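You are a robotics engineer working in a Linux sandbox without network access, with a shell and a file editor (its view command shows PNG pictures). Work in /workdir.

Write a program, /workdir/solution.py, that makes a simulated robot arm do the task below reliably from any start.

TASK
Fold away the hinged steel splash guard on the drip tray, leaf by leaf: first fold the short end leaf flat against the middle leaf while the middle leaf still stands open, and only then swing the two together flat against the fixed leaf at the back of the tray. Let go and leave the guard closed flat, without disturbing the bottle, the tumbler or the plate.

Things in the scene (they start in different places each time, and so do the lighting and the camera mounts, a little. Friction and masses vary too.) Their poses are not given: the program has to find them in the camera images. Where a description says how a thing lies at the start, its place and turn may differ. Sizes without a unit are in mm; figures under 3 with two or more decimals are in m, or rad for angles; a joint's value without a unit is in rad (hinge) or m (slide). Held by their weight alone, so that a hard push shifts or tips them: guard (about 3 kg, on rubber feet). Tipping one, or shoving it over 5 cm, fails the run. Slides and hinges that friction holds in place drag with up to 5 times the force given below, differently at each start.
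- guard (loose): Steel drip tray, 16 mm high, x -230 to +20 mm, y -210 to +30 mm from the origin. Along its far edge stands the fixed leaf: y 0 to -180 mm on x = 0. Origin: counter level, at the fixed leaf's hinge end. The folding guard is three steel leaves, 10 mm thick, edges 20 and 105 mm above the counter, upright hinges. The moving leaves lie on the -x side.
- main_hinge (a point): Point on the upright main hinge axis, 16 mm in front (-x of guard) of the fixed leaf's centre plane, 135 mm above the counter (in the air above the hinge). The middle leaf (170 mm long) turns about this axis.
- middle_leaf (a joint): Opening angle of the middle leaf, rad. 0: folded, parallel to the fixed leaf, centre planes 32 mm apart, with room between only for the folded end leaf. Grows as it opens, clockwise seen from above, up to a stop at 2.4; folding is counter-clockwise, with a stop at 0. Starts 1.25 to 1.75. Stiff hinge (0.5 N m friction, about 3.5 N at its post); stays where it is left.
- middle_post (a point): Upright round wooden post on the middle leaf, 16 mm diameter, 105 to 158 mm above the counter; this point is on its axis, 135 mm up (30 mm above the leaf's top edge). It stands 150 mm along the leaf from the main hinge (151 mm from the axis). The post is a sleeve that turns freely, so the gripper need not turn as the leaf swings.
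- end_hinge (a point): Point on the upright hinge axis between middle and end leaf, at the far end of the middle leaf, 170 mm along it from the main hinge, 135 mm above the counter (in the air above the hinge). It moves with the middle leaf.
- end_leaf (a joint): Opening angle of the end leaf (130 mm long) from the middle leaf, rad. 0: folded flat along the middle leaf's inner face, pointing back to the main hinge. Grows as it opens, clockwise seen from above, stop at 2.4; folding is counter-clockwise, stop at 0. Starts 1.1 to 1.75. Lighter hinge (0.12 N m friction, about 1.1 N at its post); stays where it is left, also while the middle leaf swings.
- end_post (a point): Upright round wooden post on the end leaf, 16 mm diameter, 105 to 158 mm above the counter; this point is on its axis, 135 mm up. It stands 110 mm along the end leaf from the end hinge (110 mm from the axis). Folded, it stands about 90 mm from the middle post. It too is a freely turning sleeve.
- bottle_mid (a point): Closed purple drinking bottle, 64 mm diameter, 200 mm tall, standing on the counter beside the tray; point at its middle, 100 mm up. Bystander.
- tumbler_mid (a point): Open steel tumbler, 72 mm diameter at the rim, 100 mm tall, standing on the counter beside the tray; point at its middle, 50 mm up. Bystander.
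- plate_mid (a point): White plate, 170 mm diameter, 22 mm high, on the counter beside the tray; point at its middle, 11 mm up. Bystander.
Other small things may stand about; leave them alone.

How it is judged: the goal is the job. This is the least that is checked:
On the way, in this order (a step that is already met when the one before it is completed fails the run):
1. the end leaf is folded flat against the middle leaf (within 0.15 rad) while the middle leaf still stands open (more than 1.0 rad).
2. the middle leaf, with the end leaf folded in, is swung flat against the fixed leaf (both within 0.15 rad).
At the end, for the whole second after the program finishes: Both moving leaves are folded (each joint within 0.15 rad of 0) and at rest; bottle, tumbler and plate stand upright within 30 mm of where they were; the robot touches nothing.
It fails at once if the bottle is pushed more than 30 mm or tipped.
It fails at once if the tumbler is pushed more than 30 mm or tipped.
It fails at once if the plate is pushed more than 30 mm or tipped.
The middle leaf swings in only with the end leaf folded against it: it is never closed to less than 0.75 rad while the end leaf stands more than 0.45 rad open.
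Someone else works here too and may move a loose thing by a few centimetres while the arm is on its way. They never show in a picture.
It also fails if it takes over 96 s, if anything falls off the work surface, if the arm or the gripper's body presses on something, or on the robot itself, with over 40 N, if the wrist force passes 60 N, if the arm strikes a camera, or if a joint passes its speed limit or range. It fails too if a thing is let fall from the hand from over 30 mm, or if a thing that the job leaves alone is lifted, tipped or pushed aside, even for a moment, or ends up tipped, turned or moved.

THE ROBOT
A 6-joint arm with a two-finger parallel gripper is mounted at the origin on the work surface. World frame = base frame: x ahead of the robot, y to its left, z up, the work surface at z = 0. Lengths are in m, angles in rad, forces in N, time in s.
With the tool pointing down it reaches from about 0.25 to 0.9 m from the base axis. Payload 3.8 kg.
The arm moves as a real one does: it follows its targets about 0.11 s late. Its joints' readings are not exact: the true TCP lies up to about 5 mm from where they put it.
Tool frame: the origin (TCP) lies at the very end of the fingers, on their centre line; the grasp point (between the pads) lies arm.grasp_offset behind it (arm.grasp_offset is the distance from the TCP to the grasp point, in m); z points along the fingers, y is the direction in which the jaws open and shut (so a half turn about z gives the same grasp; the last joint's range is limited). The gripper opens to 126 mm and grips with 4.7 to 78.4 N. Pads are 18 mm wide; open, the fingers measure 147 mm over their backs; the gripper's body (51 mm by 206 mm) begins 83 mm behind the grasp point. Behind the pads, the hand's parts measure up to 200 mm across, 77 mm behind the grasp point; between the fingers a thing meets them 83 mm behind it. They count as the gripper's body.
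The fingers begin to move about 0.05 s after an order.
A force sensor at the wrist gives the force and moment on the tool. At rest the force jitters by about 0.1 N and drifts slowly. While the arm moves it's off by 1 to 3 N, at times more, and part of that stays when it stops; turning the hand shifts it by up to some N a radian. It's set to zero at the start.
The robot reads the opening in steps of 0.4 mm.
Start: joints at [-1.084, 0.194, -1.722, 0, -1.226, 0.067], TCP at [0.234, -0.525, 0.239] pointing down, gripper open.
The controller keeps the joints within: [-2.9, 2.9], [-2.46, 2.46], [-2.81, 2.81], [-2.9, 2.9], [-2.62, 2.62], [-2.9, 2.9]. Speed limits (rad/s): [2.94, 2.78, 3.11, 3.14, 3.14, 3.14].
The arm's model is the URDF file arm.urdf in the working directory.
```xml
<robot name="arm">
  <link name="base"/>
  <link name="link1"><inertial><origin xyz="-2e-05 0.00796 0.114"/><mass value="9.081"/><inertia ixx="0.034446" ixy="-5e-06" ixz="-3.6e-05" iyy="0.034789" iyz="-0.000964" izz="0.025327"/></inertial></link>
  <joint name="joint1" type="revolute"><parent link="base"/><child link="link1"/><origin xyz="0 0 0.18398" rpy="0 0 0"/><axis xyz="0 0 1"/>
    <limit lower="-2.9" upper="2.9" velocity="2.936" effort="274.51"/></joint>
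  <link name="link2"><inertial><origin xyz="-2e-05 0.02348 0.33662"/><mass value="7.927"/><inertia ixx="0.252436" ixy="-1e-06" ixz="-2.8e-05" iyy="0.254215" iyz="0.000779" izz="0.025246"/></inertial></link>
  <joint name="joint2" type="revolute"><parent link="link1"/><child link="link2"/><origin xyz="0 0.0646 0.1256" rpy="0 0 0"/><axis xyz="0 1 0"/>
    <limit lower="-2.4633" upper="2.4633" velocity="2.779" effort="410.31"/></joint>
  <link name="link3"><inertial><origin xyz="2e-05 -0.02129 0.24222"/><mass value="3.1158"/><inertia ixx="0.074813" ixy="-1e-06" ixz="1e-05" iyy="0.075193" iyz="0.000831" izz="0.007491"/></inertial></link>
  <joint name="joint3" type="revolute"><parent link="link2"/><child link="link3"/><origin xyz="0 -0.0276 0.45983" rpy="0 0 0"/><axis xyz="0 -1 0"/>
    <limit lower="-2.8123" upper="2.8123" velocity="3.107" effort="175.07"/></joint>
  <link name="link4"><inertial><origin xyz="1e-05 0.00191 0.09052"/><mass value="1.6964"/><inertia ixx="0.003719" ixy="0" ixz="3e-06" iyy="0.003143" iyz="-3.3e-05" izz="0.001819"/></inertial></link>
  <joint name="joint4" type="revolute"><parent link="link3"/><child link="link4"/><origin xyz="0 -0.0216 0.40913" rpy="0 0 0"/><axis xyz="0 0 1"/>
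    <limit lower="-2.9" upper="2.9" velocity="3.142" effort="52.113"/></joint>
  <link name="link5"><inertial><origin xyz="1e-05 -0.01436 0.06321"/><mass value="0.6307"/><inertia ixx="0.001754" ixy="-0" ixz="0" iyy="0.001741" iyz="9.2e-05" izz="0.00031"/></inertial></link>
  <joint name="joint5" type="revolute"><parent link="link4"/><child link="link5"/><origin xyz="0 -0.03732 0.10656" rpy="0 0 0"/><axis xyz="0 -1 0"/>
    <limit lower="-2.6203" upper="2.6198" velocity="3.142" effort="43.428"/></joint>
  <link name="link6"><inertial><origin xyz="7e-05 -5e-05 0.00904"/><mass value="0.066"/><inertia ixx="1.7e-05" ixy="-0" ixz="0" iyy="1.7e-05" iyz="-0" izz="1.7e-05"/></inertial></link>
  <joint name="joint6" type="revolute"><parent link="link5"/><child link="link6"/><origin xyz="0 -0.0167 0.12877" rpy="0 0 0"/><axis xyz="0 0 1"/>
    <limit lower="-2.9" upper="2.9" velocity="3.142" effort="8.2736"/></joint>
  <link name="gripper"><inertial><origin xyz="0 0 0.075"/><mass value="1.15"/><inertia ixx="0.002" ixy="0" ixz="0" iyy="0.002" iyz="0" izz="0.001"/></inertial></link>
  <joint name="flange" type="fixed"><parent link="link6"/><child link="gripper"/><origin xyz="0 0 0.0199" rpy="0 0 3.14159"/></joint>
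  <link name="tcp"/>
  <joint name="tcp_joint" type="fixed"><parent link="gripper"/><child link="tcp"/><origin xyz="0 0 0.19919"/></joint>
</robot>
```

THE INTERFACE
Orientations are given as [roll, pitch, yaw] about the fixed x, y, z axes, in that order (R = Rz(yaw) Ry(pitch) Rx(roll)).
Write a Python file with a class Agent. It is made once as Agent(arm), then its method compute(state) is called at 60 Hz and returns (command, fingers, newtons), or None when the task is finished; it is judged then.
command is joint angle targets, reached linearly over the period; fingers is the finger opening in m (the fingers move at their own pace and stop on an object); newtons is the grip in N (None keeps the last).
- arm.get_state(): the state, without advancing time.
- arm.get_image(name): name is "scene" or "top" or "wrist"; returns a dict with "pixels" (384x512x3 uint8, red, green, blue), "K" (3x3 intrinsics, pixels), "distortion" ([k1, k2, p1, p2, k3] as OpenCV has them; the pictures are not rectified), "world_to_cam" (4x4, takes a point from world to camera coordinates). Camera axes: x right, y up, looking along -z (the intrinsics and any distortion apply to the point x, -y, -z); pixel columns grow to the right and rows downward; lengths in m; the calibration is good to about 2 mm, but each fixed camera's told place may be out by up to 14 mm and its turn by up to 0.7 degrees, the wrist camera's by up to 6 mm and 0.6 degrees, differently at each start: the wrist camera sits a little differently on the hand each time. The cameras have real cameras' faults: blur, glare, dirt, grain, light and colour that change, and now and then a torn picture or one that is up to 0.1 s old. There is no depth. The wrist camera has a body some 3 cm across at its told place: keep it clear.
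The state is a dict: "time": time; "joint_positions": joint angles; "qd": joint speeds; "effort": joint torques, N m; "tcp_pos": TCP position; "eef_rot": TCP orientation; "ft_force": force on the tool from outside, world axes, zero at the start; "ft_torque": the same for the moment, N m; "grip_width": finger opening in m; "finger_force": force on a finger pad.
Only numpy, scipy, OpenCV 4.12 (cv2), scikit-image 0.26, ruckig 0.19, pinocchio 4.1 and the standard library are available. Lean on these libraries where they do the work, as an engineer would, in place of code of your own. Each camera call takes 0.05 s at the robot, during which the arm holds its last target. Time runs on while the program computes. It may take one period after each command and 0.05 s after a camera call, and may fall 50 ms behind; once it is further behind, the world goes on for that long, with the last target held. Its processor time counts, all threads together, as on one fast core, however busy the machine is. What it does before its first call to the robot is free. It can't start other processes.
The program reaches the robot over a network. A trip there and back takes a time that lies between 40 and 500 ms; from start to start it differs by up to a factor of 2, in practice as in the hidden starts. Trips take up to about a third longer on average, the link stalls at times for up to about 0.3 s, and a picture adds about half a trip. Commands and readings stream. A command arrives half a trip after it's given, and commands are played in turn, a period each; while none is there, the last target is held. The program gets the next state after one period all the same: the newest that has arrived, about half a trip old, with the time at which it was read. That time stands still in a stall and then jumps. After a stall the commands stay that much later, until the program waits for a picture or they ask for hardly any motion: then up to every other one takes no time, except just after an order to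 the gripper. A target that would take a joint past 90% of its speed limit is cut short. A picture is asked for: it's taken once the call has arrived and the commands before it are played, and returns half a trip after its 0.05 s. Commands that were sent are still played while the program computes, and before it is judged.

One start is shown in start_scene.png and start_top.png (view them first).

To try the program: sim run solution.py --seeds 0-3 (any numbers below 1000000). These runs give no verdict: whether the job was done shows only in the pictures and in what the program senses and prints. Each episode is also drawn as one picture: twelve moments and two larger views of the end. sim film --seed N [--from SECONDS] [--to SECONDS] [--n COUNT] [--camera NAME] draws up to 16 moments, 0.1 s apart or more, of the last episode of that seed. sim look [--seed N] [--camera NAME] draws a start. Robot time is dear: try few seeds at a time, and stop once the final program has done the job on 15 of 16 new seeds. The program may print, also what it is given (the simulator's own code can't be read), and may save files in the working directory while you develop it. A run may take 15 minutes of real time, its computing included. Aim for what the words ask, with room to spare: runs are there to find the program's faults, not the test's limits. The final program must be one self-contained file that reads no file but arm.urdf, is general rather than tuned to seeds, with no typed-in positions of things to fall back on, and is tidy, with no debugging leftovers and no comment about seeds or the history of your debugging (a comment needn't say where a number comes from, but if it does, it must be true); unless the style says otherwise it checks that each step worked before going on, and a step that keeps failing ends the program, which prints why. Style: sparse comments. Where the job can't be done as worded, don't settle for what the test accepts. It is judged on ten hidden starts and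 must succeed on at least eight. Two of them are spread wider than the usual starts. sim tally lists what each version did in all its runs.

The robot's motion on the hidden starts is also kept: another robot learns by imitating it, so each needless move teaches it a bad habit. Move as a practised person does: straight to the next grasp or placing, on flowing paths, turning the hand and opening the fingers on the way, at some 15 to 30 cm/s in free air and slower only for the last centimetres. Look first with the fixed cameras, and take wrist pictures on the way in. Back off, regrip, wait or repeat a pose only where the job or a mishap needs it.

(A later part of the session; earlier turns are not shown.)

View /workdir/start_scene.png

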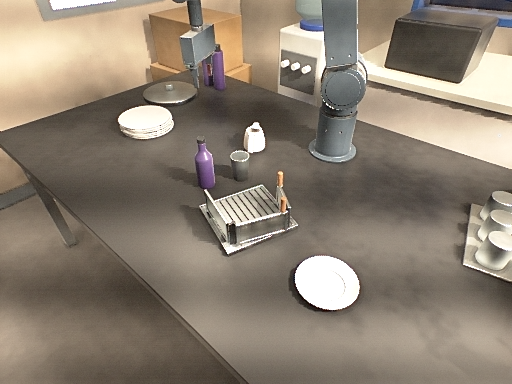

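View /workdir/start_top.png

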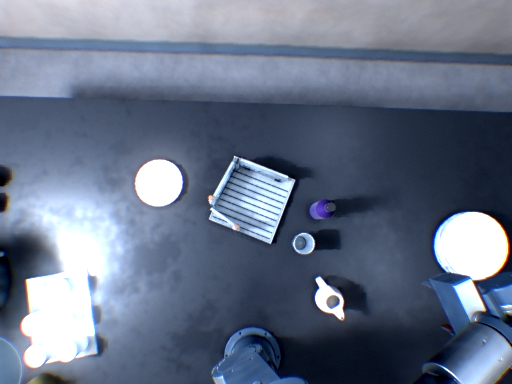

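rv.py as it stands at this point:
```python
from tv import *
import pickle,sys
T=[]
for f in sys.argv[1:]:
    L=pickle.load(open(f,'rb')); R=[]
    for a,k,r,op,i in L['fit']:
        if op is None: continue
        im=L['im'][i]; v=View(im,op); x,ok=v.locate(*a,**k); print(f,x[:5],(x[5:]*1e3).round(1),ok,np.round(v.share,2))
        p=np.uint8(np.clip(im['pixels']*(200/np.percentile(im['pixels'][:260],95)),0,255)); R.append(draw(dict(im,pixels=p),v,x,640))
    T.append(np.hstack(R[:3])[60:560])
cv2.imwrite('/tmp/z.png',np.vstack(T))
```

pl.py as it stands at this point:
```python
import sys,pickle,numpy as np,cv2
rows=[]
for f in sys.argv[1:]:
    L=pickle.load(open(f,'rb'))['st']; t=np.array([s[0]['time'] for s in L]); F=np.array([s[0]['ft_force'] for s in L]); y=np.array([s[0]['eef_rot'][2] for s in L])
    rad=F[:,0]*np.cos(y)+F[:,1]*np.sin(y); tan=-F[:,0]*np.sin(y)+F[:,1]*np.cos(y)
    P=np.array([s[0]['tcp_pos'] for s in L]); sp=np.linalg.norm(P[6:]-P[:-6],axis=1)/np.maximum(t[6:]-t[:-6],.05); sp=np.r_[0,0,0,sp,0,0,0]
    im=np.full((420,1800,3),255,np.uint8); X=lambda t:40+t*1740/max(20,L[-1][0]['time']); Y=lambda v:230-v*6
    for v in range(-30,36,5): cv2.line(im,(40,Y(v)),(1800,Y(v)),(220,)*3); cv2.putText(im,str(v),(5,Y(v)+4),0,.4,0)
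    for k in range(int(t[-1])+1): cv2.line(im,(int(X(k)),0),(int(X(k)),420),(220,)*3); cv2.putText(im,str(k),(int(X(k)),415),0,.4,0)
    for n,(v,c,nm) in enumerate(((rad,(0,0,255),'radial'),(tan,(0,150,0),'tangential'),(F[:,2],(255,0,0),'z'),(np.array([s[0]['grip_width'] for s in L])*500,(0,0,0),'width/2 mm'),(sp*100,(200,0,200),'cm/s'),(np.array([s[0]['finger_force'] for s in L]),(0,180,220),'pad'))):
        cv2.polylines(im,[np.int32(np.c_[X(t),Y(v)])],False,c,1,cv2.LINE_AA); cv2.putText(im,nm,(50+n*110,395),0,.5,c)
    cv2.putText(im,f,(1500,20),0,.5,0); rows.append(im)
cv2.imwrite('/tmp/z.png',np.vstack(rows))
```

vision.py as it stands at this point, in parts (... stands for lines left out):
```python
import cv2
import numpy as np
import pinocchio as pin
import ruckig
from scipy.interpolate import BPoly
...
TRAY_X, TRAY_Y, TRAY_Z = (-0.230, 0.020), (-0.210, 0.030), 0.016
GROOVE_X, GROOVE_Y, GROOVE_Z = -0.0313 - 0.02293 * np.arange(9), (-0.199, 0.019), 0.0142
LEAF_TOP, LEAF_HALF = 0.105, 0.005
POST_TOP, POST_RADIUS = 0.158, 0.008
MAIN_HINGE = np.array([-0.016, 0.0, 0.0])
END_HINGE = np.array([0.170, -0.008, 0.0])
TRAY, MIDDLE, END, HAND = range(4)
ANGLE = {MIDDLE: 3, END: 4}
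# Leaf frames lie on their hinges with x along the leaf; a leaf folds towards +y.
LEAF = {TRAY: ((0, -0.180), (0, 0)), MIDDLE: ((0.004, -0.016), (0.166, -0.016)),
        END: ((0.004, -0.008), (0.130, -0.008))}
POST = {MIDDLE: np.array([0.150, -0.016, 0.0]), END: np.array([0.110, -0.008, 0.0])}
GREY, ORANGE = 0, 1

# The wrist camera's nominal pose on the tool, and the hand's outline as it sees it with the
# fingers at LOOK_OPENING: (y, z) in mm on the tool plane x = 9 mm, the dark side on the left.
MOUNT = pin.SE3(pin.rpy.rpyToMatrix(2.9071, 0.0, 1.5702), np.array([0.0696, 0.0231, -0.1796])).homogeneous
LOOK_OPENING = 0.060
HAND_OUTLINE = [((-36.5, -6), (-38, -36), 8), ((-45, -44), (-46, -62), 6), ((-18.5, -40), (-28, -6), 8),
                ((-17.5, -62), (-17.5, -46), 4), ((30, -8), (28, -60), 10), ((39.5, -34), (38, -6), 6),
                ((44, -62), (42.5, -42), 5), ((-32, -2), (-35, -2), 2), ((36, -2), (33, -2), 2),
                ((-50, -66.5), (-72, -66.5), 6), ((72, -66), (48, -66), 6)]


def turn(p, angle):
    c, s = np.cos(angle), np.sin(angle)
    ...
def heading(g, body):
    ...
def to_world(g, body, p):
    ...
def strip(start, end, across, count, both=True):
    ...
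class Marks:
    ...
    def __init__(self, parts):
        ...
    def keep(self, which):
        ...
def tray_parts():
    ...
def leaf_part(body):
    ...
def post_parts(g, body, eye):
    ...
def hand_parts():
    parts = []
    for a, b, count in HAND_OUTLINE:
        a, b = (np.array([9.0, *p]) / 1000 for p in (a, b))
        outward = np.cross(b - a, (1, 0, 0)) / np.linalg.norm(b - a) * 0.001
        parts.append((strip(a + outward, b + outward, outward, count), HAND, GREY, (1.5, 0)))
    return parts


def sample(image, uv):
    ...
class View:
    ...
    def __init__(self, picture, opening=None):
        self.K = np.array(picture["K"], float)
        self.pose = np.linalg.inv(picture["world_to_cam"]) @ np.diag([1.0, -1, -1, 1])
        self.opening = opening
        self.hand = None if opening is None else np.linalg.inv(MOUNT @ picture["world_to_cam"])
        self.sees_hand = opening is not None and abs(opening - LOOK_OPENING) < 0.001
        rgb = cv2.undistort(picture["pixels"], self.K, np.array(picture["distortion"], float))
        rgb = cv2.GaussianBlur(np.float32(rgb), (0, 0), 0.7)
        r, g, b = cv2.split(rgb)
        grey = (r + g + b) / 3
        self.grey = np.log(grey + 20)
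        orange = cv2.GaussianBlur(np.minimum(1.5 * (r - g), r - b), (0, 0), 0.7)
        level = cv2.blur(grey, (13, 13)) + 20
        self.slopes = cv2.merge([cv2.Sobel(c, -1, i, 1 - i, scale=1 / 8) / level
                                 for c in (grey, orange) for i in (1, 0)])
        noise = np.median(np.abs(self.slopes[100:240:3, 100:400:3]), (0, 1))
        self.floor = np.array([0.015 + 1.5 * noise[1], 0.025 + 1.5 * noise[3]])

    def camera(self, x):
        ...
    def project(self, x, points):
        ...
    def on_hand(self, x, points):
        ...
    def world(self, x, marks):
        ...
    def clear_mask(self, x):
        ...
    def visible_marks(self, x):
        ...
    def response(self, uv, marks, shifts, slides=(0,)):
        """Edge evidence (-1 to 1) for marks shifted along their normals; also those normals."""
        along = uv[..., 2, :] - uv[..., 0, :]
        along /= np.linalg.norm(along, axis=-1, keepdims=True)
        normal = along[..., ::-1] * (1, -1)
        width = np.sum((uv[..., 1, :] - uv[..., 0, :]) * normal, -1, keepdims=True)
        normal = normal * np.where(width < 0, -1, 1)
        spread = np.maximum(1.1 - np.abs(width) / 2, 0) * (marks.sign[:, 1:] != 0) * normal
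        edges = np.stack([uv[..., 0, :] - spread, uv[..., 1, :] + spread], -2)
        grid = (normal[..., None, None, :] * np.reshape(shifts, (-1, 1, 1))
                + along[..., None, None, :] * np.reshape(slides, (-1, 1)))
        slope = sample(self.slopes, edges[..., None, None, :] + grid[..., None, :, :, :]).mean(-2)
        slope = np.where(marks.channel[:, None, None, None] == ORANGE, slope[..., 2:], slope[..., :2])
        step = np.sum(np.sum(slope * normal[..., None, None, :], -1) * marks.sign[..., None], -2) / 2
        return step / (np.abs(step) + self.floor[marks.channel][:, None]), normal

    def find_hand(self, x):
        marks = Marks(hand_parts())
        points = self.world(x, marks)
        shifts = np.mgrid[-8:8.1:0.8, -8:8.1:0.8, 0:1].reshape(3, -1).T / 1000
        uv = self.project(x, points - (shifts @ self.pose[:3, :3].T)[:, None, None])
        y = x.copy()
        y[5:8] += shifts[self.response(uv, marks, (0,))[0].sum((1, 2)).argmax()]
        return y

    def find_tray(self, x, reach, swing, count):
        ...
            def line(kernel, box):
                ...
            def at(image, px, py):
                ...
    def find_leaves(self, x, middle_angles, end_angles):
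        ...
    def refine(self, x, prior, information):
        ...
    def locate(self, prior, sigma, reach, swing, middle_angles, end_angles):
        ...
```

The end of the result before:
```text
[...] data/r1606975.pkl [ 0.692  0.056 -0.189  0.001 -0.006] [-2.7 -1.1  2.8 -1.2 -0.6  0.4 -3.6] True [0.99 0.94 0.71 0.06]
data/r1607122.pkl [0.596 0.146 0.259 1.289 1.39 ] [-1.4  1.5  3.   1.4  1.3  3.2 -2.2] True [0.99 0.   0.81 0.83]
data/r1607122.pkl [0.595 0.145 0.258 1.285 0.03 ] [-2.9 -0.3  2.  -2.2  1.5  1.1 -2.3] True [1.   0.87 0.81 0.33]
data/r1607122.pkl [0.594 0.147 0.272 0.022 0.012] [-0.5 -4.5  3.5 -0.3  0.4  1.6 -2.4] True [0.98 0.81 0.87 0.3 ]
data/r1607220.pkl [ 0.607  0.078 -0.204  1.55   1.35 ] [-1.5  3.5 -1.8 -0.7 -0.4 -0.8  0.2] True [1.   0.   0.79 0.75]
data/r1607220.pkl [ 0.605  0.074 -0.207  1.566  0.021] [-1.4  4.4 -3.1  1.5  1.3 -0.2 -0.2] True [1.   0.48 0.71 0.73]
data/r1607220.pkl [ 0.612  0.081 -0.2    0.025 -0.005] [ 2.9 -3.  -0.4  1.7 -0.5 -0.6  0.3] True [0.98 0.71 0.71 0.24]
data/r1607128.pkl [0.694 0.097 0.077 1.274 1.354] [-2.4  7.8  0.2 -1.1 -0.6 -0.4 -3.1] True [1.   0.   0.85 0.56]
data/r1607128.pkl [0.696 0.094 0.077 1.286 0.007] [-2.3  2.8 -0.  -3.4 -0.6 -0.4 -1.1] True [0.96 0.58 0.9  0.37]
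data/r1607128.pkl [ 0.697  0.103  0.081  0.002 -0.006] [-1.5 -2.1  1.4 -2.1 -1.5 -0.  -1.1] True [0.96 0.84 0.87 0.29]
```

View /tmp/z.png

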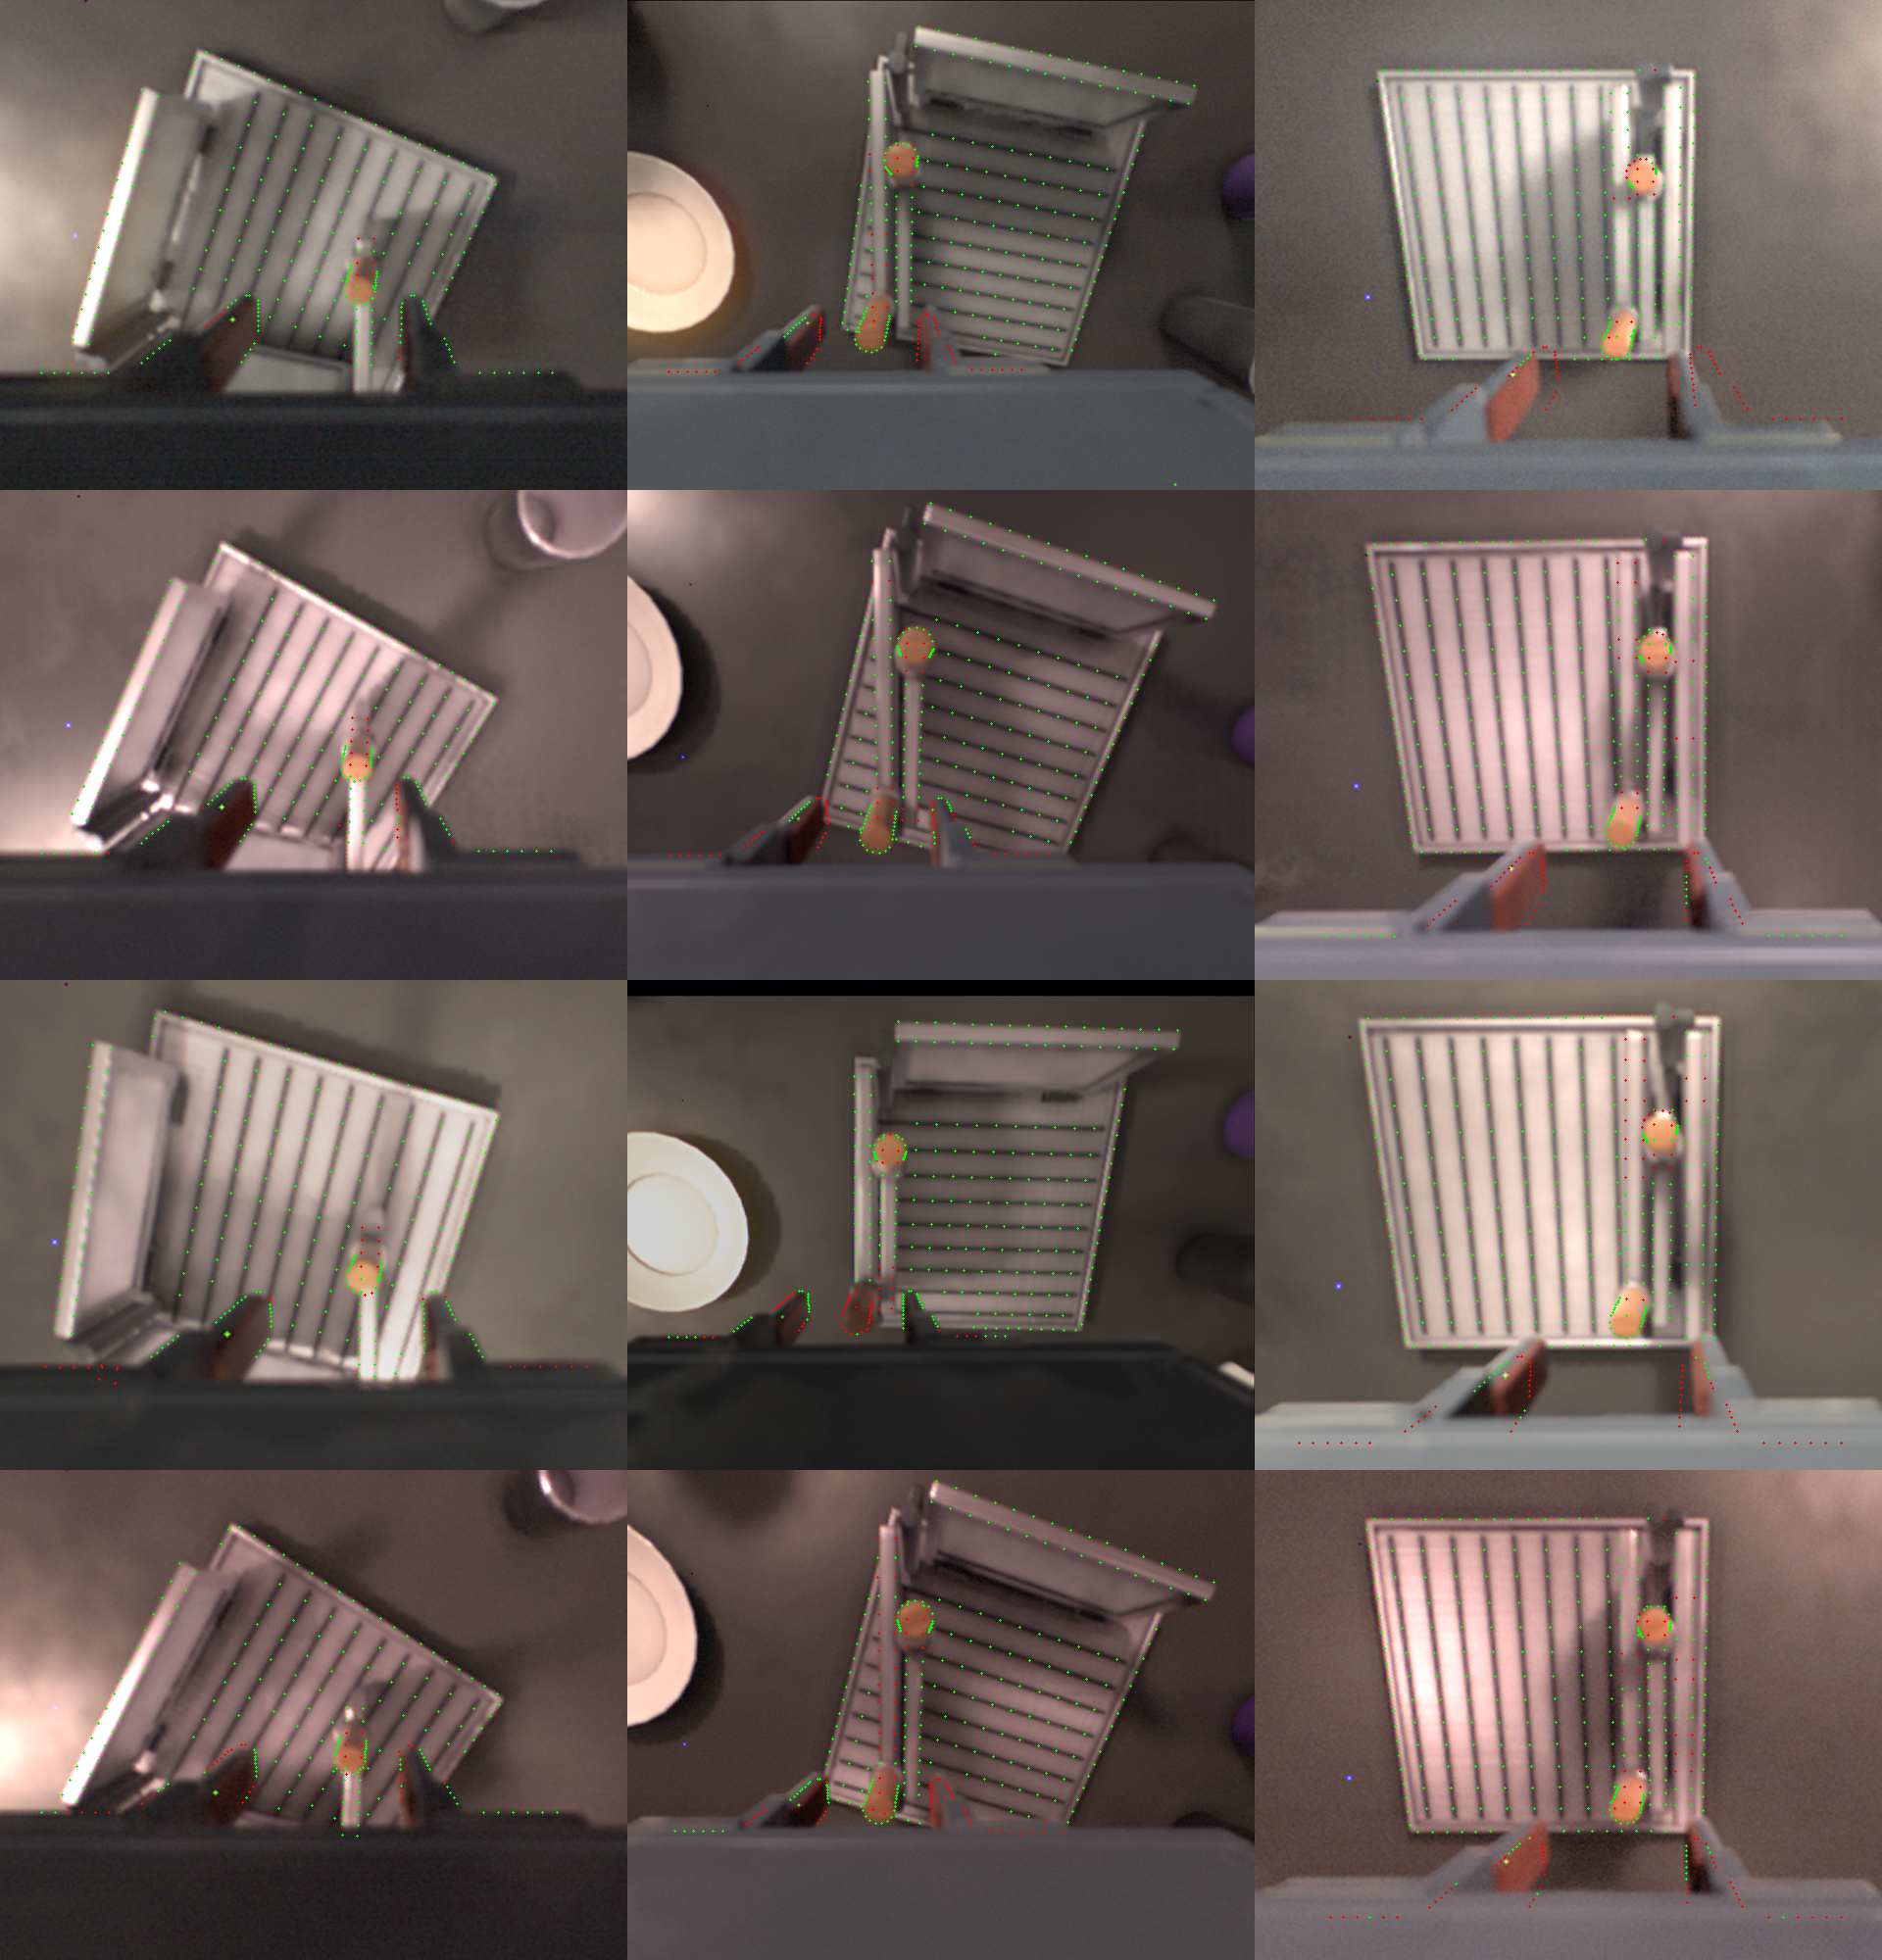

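```bash
cd /workdir; python - <<'E'
s=open('vision.py').read()
a=s.index("        slope = np.where(marks.channel"); b=s.index("        return step / (np.abs")
s=s[:a]+'''        grey, orange = (np.einsum("...nesk,...nk,ne->...ns", pair, normal, marks.sign / 2)
                        for pair in (slope[..., :2], slope[..., 2:]))
        step = np.choose(marks.channel[:, None], [grey, orange, np.hypot(grey, 0.7 * orange)])
'''+s[b:]
s=s.replace("GREY, ORANGE = 0, 1","GREY, ORANGE, ANY = range(3)")
s=s.replace("HAND, GREY, (1.5, 0)","HAND, ANY, (1.5, 0)")
s=s.replace("0.025 + 1.5 * noise[3]])","0.025 + 1.5 * noise[3], 0.025 + 1.5 * noise[1]])")
s=s.replace("((-17.5, -62), (-17.5, -46), 4), ","((-17.5, -62), (-17.5, -46), 4), ((-30, -10), (-30, -50), 8),\n ")
open('vision.py','w').write(s)
E
python rv.py data/r1606975.pkl data/r1607122.pkl data/r1607220.pkl data/r1607128.pkl
```

View /tmp/z.png

```text
data/r1606975.pkl [ 0.698  0.058 -0.189  1.395  1.383] [ 2.1 -1.1  0.6  2.4  1.5 -0.5 -3.4] True [0.99 0.   0.89 0.87]
data/r1606975.pkl [ 0.695  0.056 -0.192  1.399  0.011] [ 2.7  0.2  2.2  1.1  3.4  0.5 -1. ] True [1.   0.74 0.87 0.66]
data/r1606975.pkl [ 0.697  0.055 -0.188  0.002 -0.007] [ 1.9 -0.5  2.9 -1.5  0.4 -0.3 -3.3] True [0.99 0.9  0.71 0.66]
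data/r1607122.pkl [0.596 0.146 0.259 1.29  1.386] [-1.3  1.5  3.1  1.1  1.1  2.5 -2.2] True [0.99 0.   0.74 0.82]
data/r1607122.pkl [0.593 0.142 0.259 1.285 0.029] [-1.2  2.3  2.8 -2.6  2.2  0.3 -2.3] True [1.   0.87 0.81 0.62]
data/r1607122.pkl [0.595 0.14  0.273 0.022 0.012] [-1.8  2.4  4.2 -2.2  0.7 -0.2 -3.3] True [0.99 0.87 0.87 0.83]
data/r1607220.pkl [ 0.607  0.078 -0.205  1.55   1.35 ] [-1.5  3.4 -1.3 -0.9 -0.3 -0.5  0.6] True [1.   0.   0.79 0.72]
data/r1607220.pkl [ 0.605  0.074 -0.206  1.566  0.021] [-1.4  4.5 -3.2  1.6  1.2 -0.2 -0.3] True [1.   0.48 0.71 0.69]
data/r1607220.pkl [ 0.606  0.073 -0.199  0.025 -0.004] [-1.5  5.1 -1.  -1.2 -1.  -1.7 -1.8] True [0.98 0.71 0.71 0.48]
data/r1607128.pkl [0.694 0.097 0.078 1.275 1.353] [-2.4  7.7  0.3 -1.2 -0.5 -0.4 -3. ] True [1.   0.   0.85 0.49]
data/r1607128.pkl [0.693 0.092 0.077 1.286 0.006] [-1.7  6.7  0.5 -4.  -0.3 -0.4 -1.6] True [0.95 0.61 0.94 0.63]
data/r1607128.pkl [ 0.697  0.092  0.079  0.001 -0.005] [-2.9  7.6  0.5 -6.4 -0.9  0.6 -3.2] True [0.98 0.84 0.94 0.62]
```

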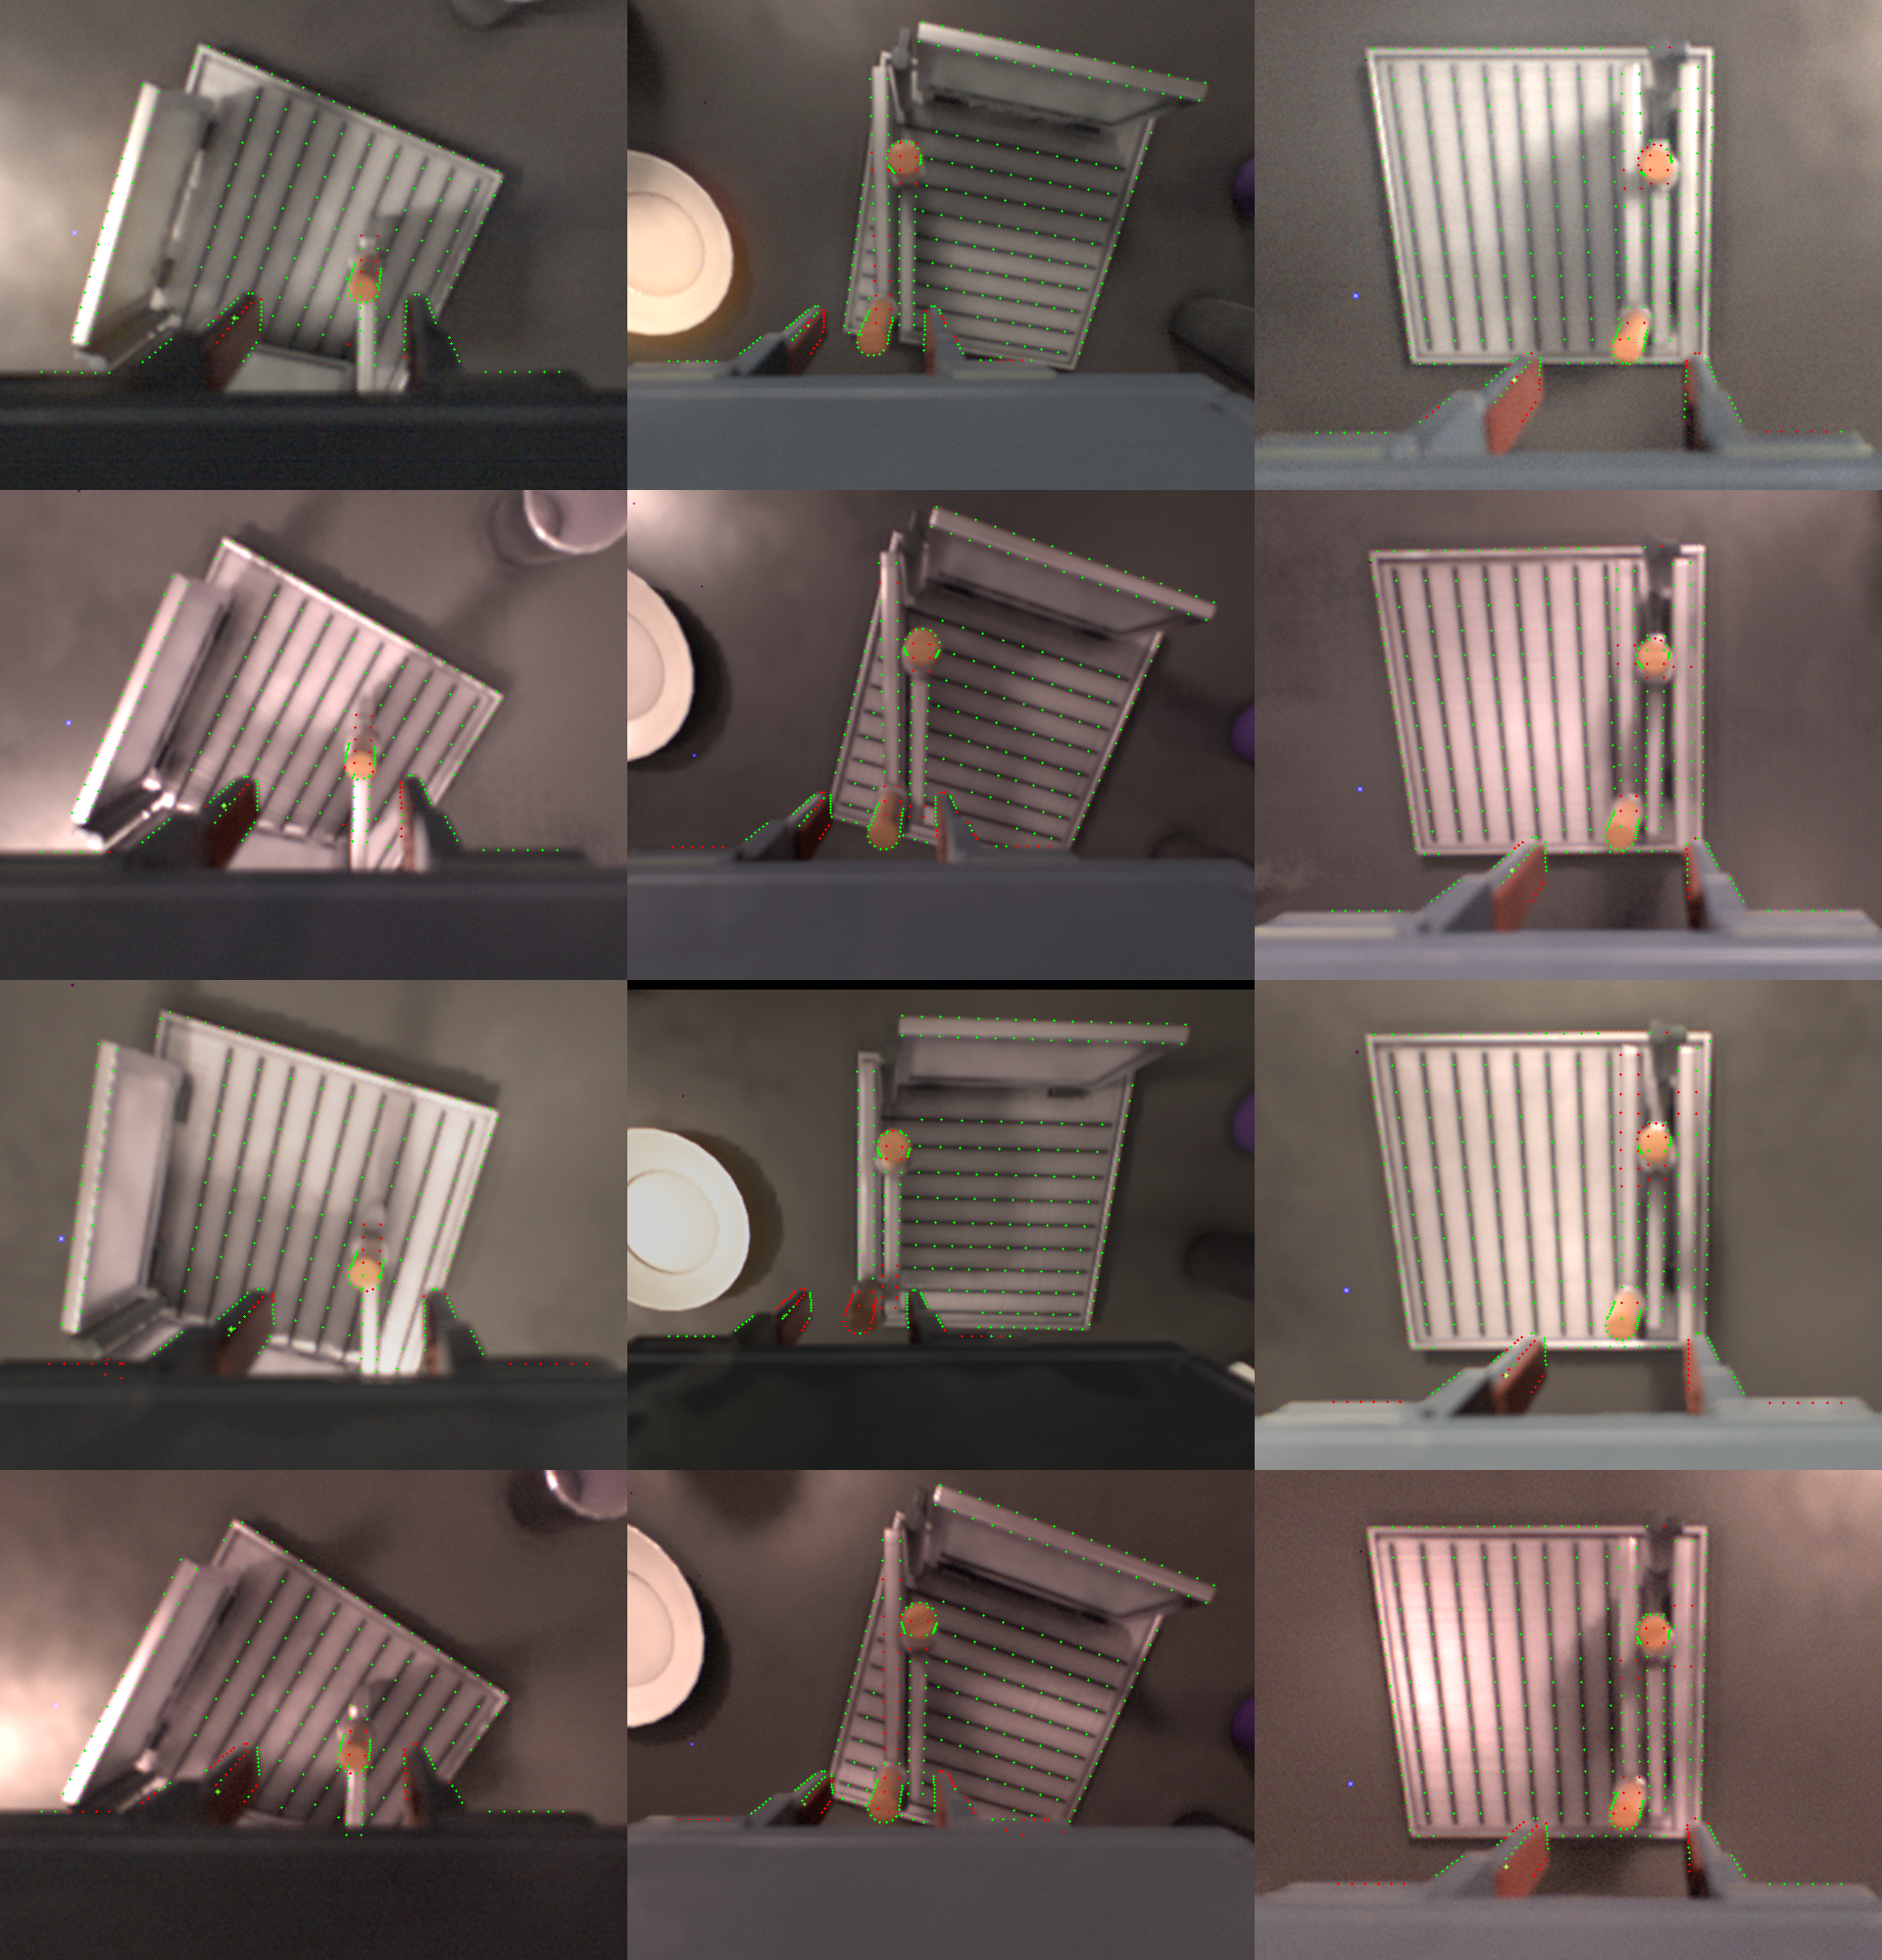

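```bash
cd /workdir; sed -i 's/-8:8.1:0.8, -8:8.1:0.8/-9:9.1:0.9, -9:9.1:0.9/' vision.py; cat vision.py control.py wrap.py > dev.py; sim run dev.py --seeds 6-11 | grep -v drawn; python pl.py $(ls -t data/r*.pkl|head -6)
```

View /tmp/z.png

```text
seed 6: ran (15.65 s, 0.53 s of it while the program computed)
  peaks (forces smoothed over 0.04 s; joint_speed as a share of its limit): {'wrist_N': 30.3, 'joint_speed': 0.39}
  printed:
    0.0 scene [ 0.722 -0.09  -0.476  1.737  1.526] [ 0.   1.1  1.  -2.7  2.1 -2.2 -0. ] True [0.99 1.   0.84 0.  ] [126, 31, 31, 0] [11.7, 7.0, 8.8] cpu 0.55
    3.3 wrist [ 0.707 -0.096 -0.493  1.734  1.529] [-3.2 -0.2  2.3  0.9  0.2  1.9 -2.8] True [0.99 0.   0.75 0.61] [147, 0, 28, 71] [9.5, 8.1, 8.0] cpu 0.15
    8.5 wrist [ 0.706 -0.096 -0.49   1.73   0.045] [-2.6 -0.3  3.9  1.7  0.4  0.5 -2. ] True [1.   0.84 0.74 0.73] [129, 31, 31, 71] [12.0, 9.5, 9.5] cpu 0.22
    13.7 wrist [ 0.709 -0.094 -0.488  0.001  0.035] [-2.  -3.5  3.9 -0.8  0.1  0.9 -5. ] True [0.96 0.65 0.71 0.49] [179, 31, 31, 71] [13.3, 9.4, 9.1] cpu 0.26
    Guard folded: middle leaf 0.00 rad, end leaf 0.04 rad
    data/r1616045.pkl
seed 7: ran (15.82 s, 0.54 s of it while the program computed)
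  peaks (forces smoothed over 0.04 s; joint_speed as a share of its limit): {'wrist_N': 33.17, 'joint_speed': 0.36}
  printed:
    0.0 scene [0.656 0.286 0.118 1.405 1.657] [ 0.1  3.2  2.9 -0.7 -0.1  0.2 -0. ] True [1.   0.97 1.   0.  ] [134, 31, 31, 0] [13.3, 10.2, 8.8] cpu 0.54
    3.8 wrist [0.662 0.278 0.12  1.389 1.677] [-0.2  1.2  1.3  1.4  1.3  0.6 -2.2] True [0.99 0.   0.86 0.72] [114, 0, 29, 71] [9.5, 7.5, 7.6] cpu 0.11
    9.0 wrist [0.662 0.275 0.122 1.386 0.019] [ 0.2  1.2  0.3  1.7  1.1 -0.4 -3.3] True [0.99 0.9  0.84 0.68] [131, 31, 31, 71] [9.5, 12.3, 7.9] cpu 0.21
    13.8 wrist [0.664 0.273 0.125 0.001 0.004] [ 0.1  2.3  2.4 -1.8  0.3  0.5 -3.3] True [0.99 0.55 0.9  0.65] [173, 31, 31, 71] [14.6, 10.8, 11.4] cpu 0.24
    Guard folded: middle leaf 0.00 rad, end leaf 0.00 rad
    data/r1615943.pkl
seed 8: ran (15.53 s, 0.52 s of it while the program computed)
  peaks (forces smoothed over 0.04 s; joint_speed as a share of its limit): {'wrist_N': 31.07, 'joint_speed': 0.37}
  printed:
    0.0 scene [ 0.643 -0.01  -0.354  1.715  1.337] [-0.  -0.2 -0.2 -2.5  2.2 -2.6  0. ] True [0.91 0.84 0.84 0.  ] [107, 31, 31, 0] [11.6, 8.6, 7.5] cpu 0.55
    3.3 wrist [ 0.626 -0.01  -0.368  1.68   1.35 ] [ 0.5 -0.9  0.7  1.1 -0.1 -0.1 -1.1] True [1.   0.   0.79 0.77] [144, 0, 28, 71] [10.7, 9.1, 9.6] cpu 0.12
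    8.4 wrist [ 0.625 -0.011 -0.367  1.683  0.037] [ 0.5  0.   0.9  0.3 -0.2 -1.1 -2.1] True [1.   0.87 0.81 0.82] [128, 31, 31, 71] [12.7, 9.9, 10.2] cpu 0.23
    13.5 wrist [ 0.629 -0.011 -0.362  0.036  0.02 ] [ 1.2  1.2  3.3 -1.2 -1.9 -1.9 -1.6] True [0.99 0.65 0.71 0.63] [171, 31, 31, 71] [16.0, 12.0, 10.7] cpu 0.23
    Guard folded: middle leaf 0.04 rad, end leaf 0.02 rad
    data/r1615902.pkl
seed 9: ran (16.69 s, 0.62 s of it while the program computed)
  peaks (forces smoothed over 0.04 s; joint_speed as a share of its limit): {'wrist_N': 31.47, 'joint_speed': 0.34}
  printed:
    0.0 scene [0.596 0.142 0.609 1.616 1.674] [ 0.  -1.2 -1.1  4.2 -1.   1.2  0. ] True [0.98 1.   1.   0.  ] [129, 31, 31, 0] [13.9, 10.4, 9.5] cpu 0.56
    3.4 wrist [0.6   0.138 0.606 1.604 1.687] [-2.3  0.7  1.   0.6  0.1  0.3 -4.1] False [1.   0.   0.43 0.63] [134, 0, 28, 71] [9.6, 8.6, 7.8] cpu 0.14
    4.1 wrist [0.6   0.138 0.607 1.603 1.688] [-2.3  0.7  0.9  0.6  0.3 -0.1 -4.2] True [1.   0.   0.5  0.65] [133, 0, 28, 71] [9.4, 8.5, 7.8] cpu 0.16
    9.5 wrist [0.6   0.137 0.606 1.607 0.044] [-2.1  0.9  2.2 -5.5 -1.1 -0.8 -1.5] True [1.   0.94 0.84 0.62] [131, 31, 31, 71] [12.1, 9.3, 8.6] cpu 0.23
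    14.6 wrist [0.601 0.139 0.61  0.023 0.032] [-4.   1.5  3.6 -3.6 -3.6 -0.4 -3.3] True [0.98 0.9  0.74 0.75] [177, 31, 31, 71] [15.0, 9.3, 9.2] cpu 0.25
    Guard folded: middle leaf 0.02 rad, end leaf 0.03 rad
    data/r1616189.pkl
seed 10: ran (15.92 s, 0.45 s of it while the program computed)
  peaks (forces smoothed over 0.04 s; joint_speed as a share of its limit): {'wrist_N': 32.32, 'joint_speed': 0.36}
  printed:
    0.0 scene [ 0.632  0.12  -0.175  1.511  1.178] [-0.   0.9  0.9  1.3  1.9 -2.  -0. ] True [0.99 1.   0.9  0.  ] [102, 31, 31, 0] [11.5, 7.9, 6.3] cpu 0.80
    3.6 wrist [ 0.631  0.107 -0.174  1.508  1.194] [ 1.7 -0.7 -1.4  0.4  1.6  0.6 -0.1] True [1.   1.   0.83 0.65] [131, 1, 29, 71] [9.3, 10.2, 7.6] cpu 0.11
    8.7 wrist [ 0.63   0.105 -0.176  1.476  0.012] [ 1.9 -2.  -1.6  0.2  2.5  1.1  0.6] True [1.   0.81 0.71 0.76] [139, 31, 28, 71] [10.7, 13.4, 8.7] cpu 0.22
    13.8 wrist [ 0.63   0.104 -0.173  0.007 -0.008] [ 2.2  0.3 -0.2 -1.6  1.6  3.  -2.5] True [0.99 0.58 0.77 0.61] [174, 31, 31, 71] [15.9, 12.1, 10.5] cpu 0.20
    Guard folded: middle leaf 0.01 rad, end leaf -0.01 rad
    data/r1618266.pkl
seed 11: ran (15.24 s, 0.5 s of it while the program computed)
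  peaks (forces smoothed over 0.04 s; joint_speed as a share of its limit): {'wrist_N': 31.9, 'joint_speed': 0.36}
  printed:
    0.0 scene [ 0.651  0.034 -0.221  1.319  1.699] [-0.   1.5  1.4 -2.5  1.3 -1.5 -0. ] True [1.   1.   0.97 0.  ] [124, 31, 31, 0] [13.8, 9.6, 8.1] cpu 0.43
    3.1 wrist [ 0.65   0.038 -0.236  1.324  1.699] [-2.7 -2.1 -1.6  1.5 -2.7 -1.  -0.7] True [1.   0.   0.69 0.87] [103, 0, 26, 71] [8.4, 7.5, 7.1] cpu 0.11
    8.4 wrist [ 0.647  0.035 -0.235  1.32   0.005] [-2.  -1.6 -0.3 -2.  -2.4 -0.6 -0.2] True [1.   0.87 0.87 0.59] [125, 31, 31, 71] [10.5, 12.4, 8.8] cpu 0.26
    13.2 wrist [ 0.652  0.035 -0.231  0.02  -0.01 ] [-2.9 -1.2  0.  -1.3 -2.9 -2.8 -1.8] True [0.96 0.55 0.74 0.7 ] [178, 31, 31, 71] [15.7, 12.6, 11.0] cpu 0.23
    Guard folded: middle leaf 0.02 rad, end leaf -0.01 rad
    data/r1618209.pkl
6 run
```

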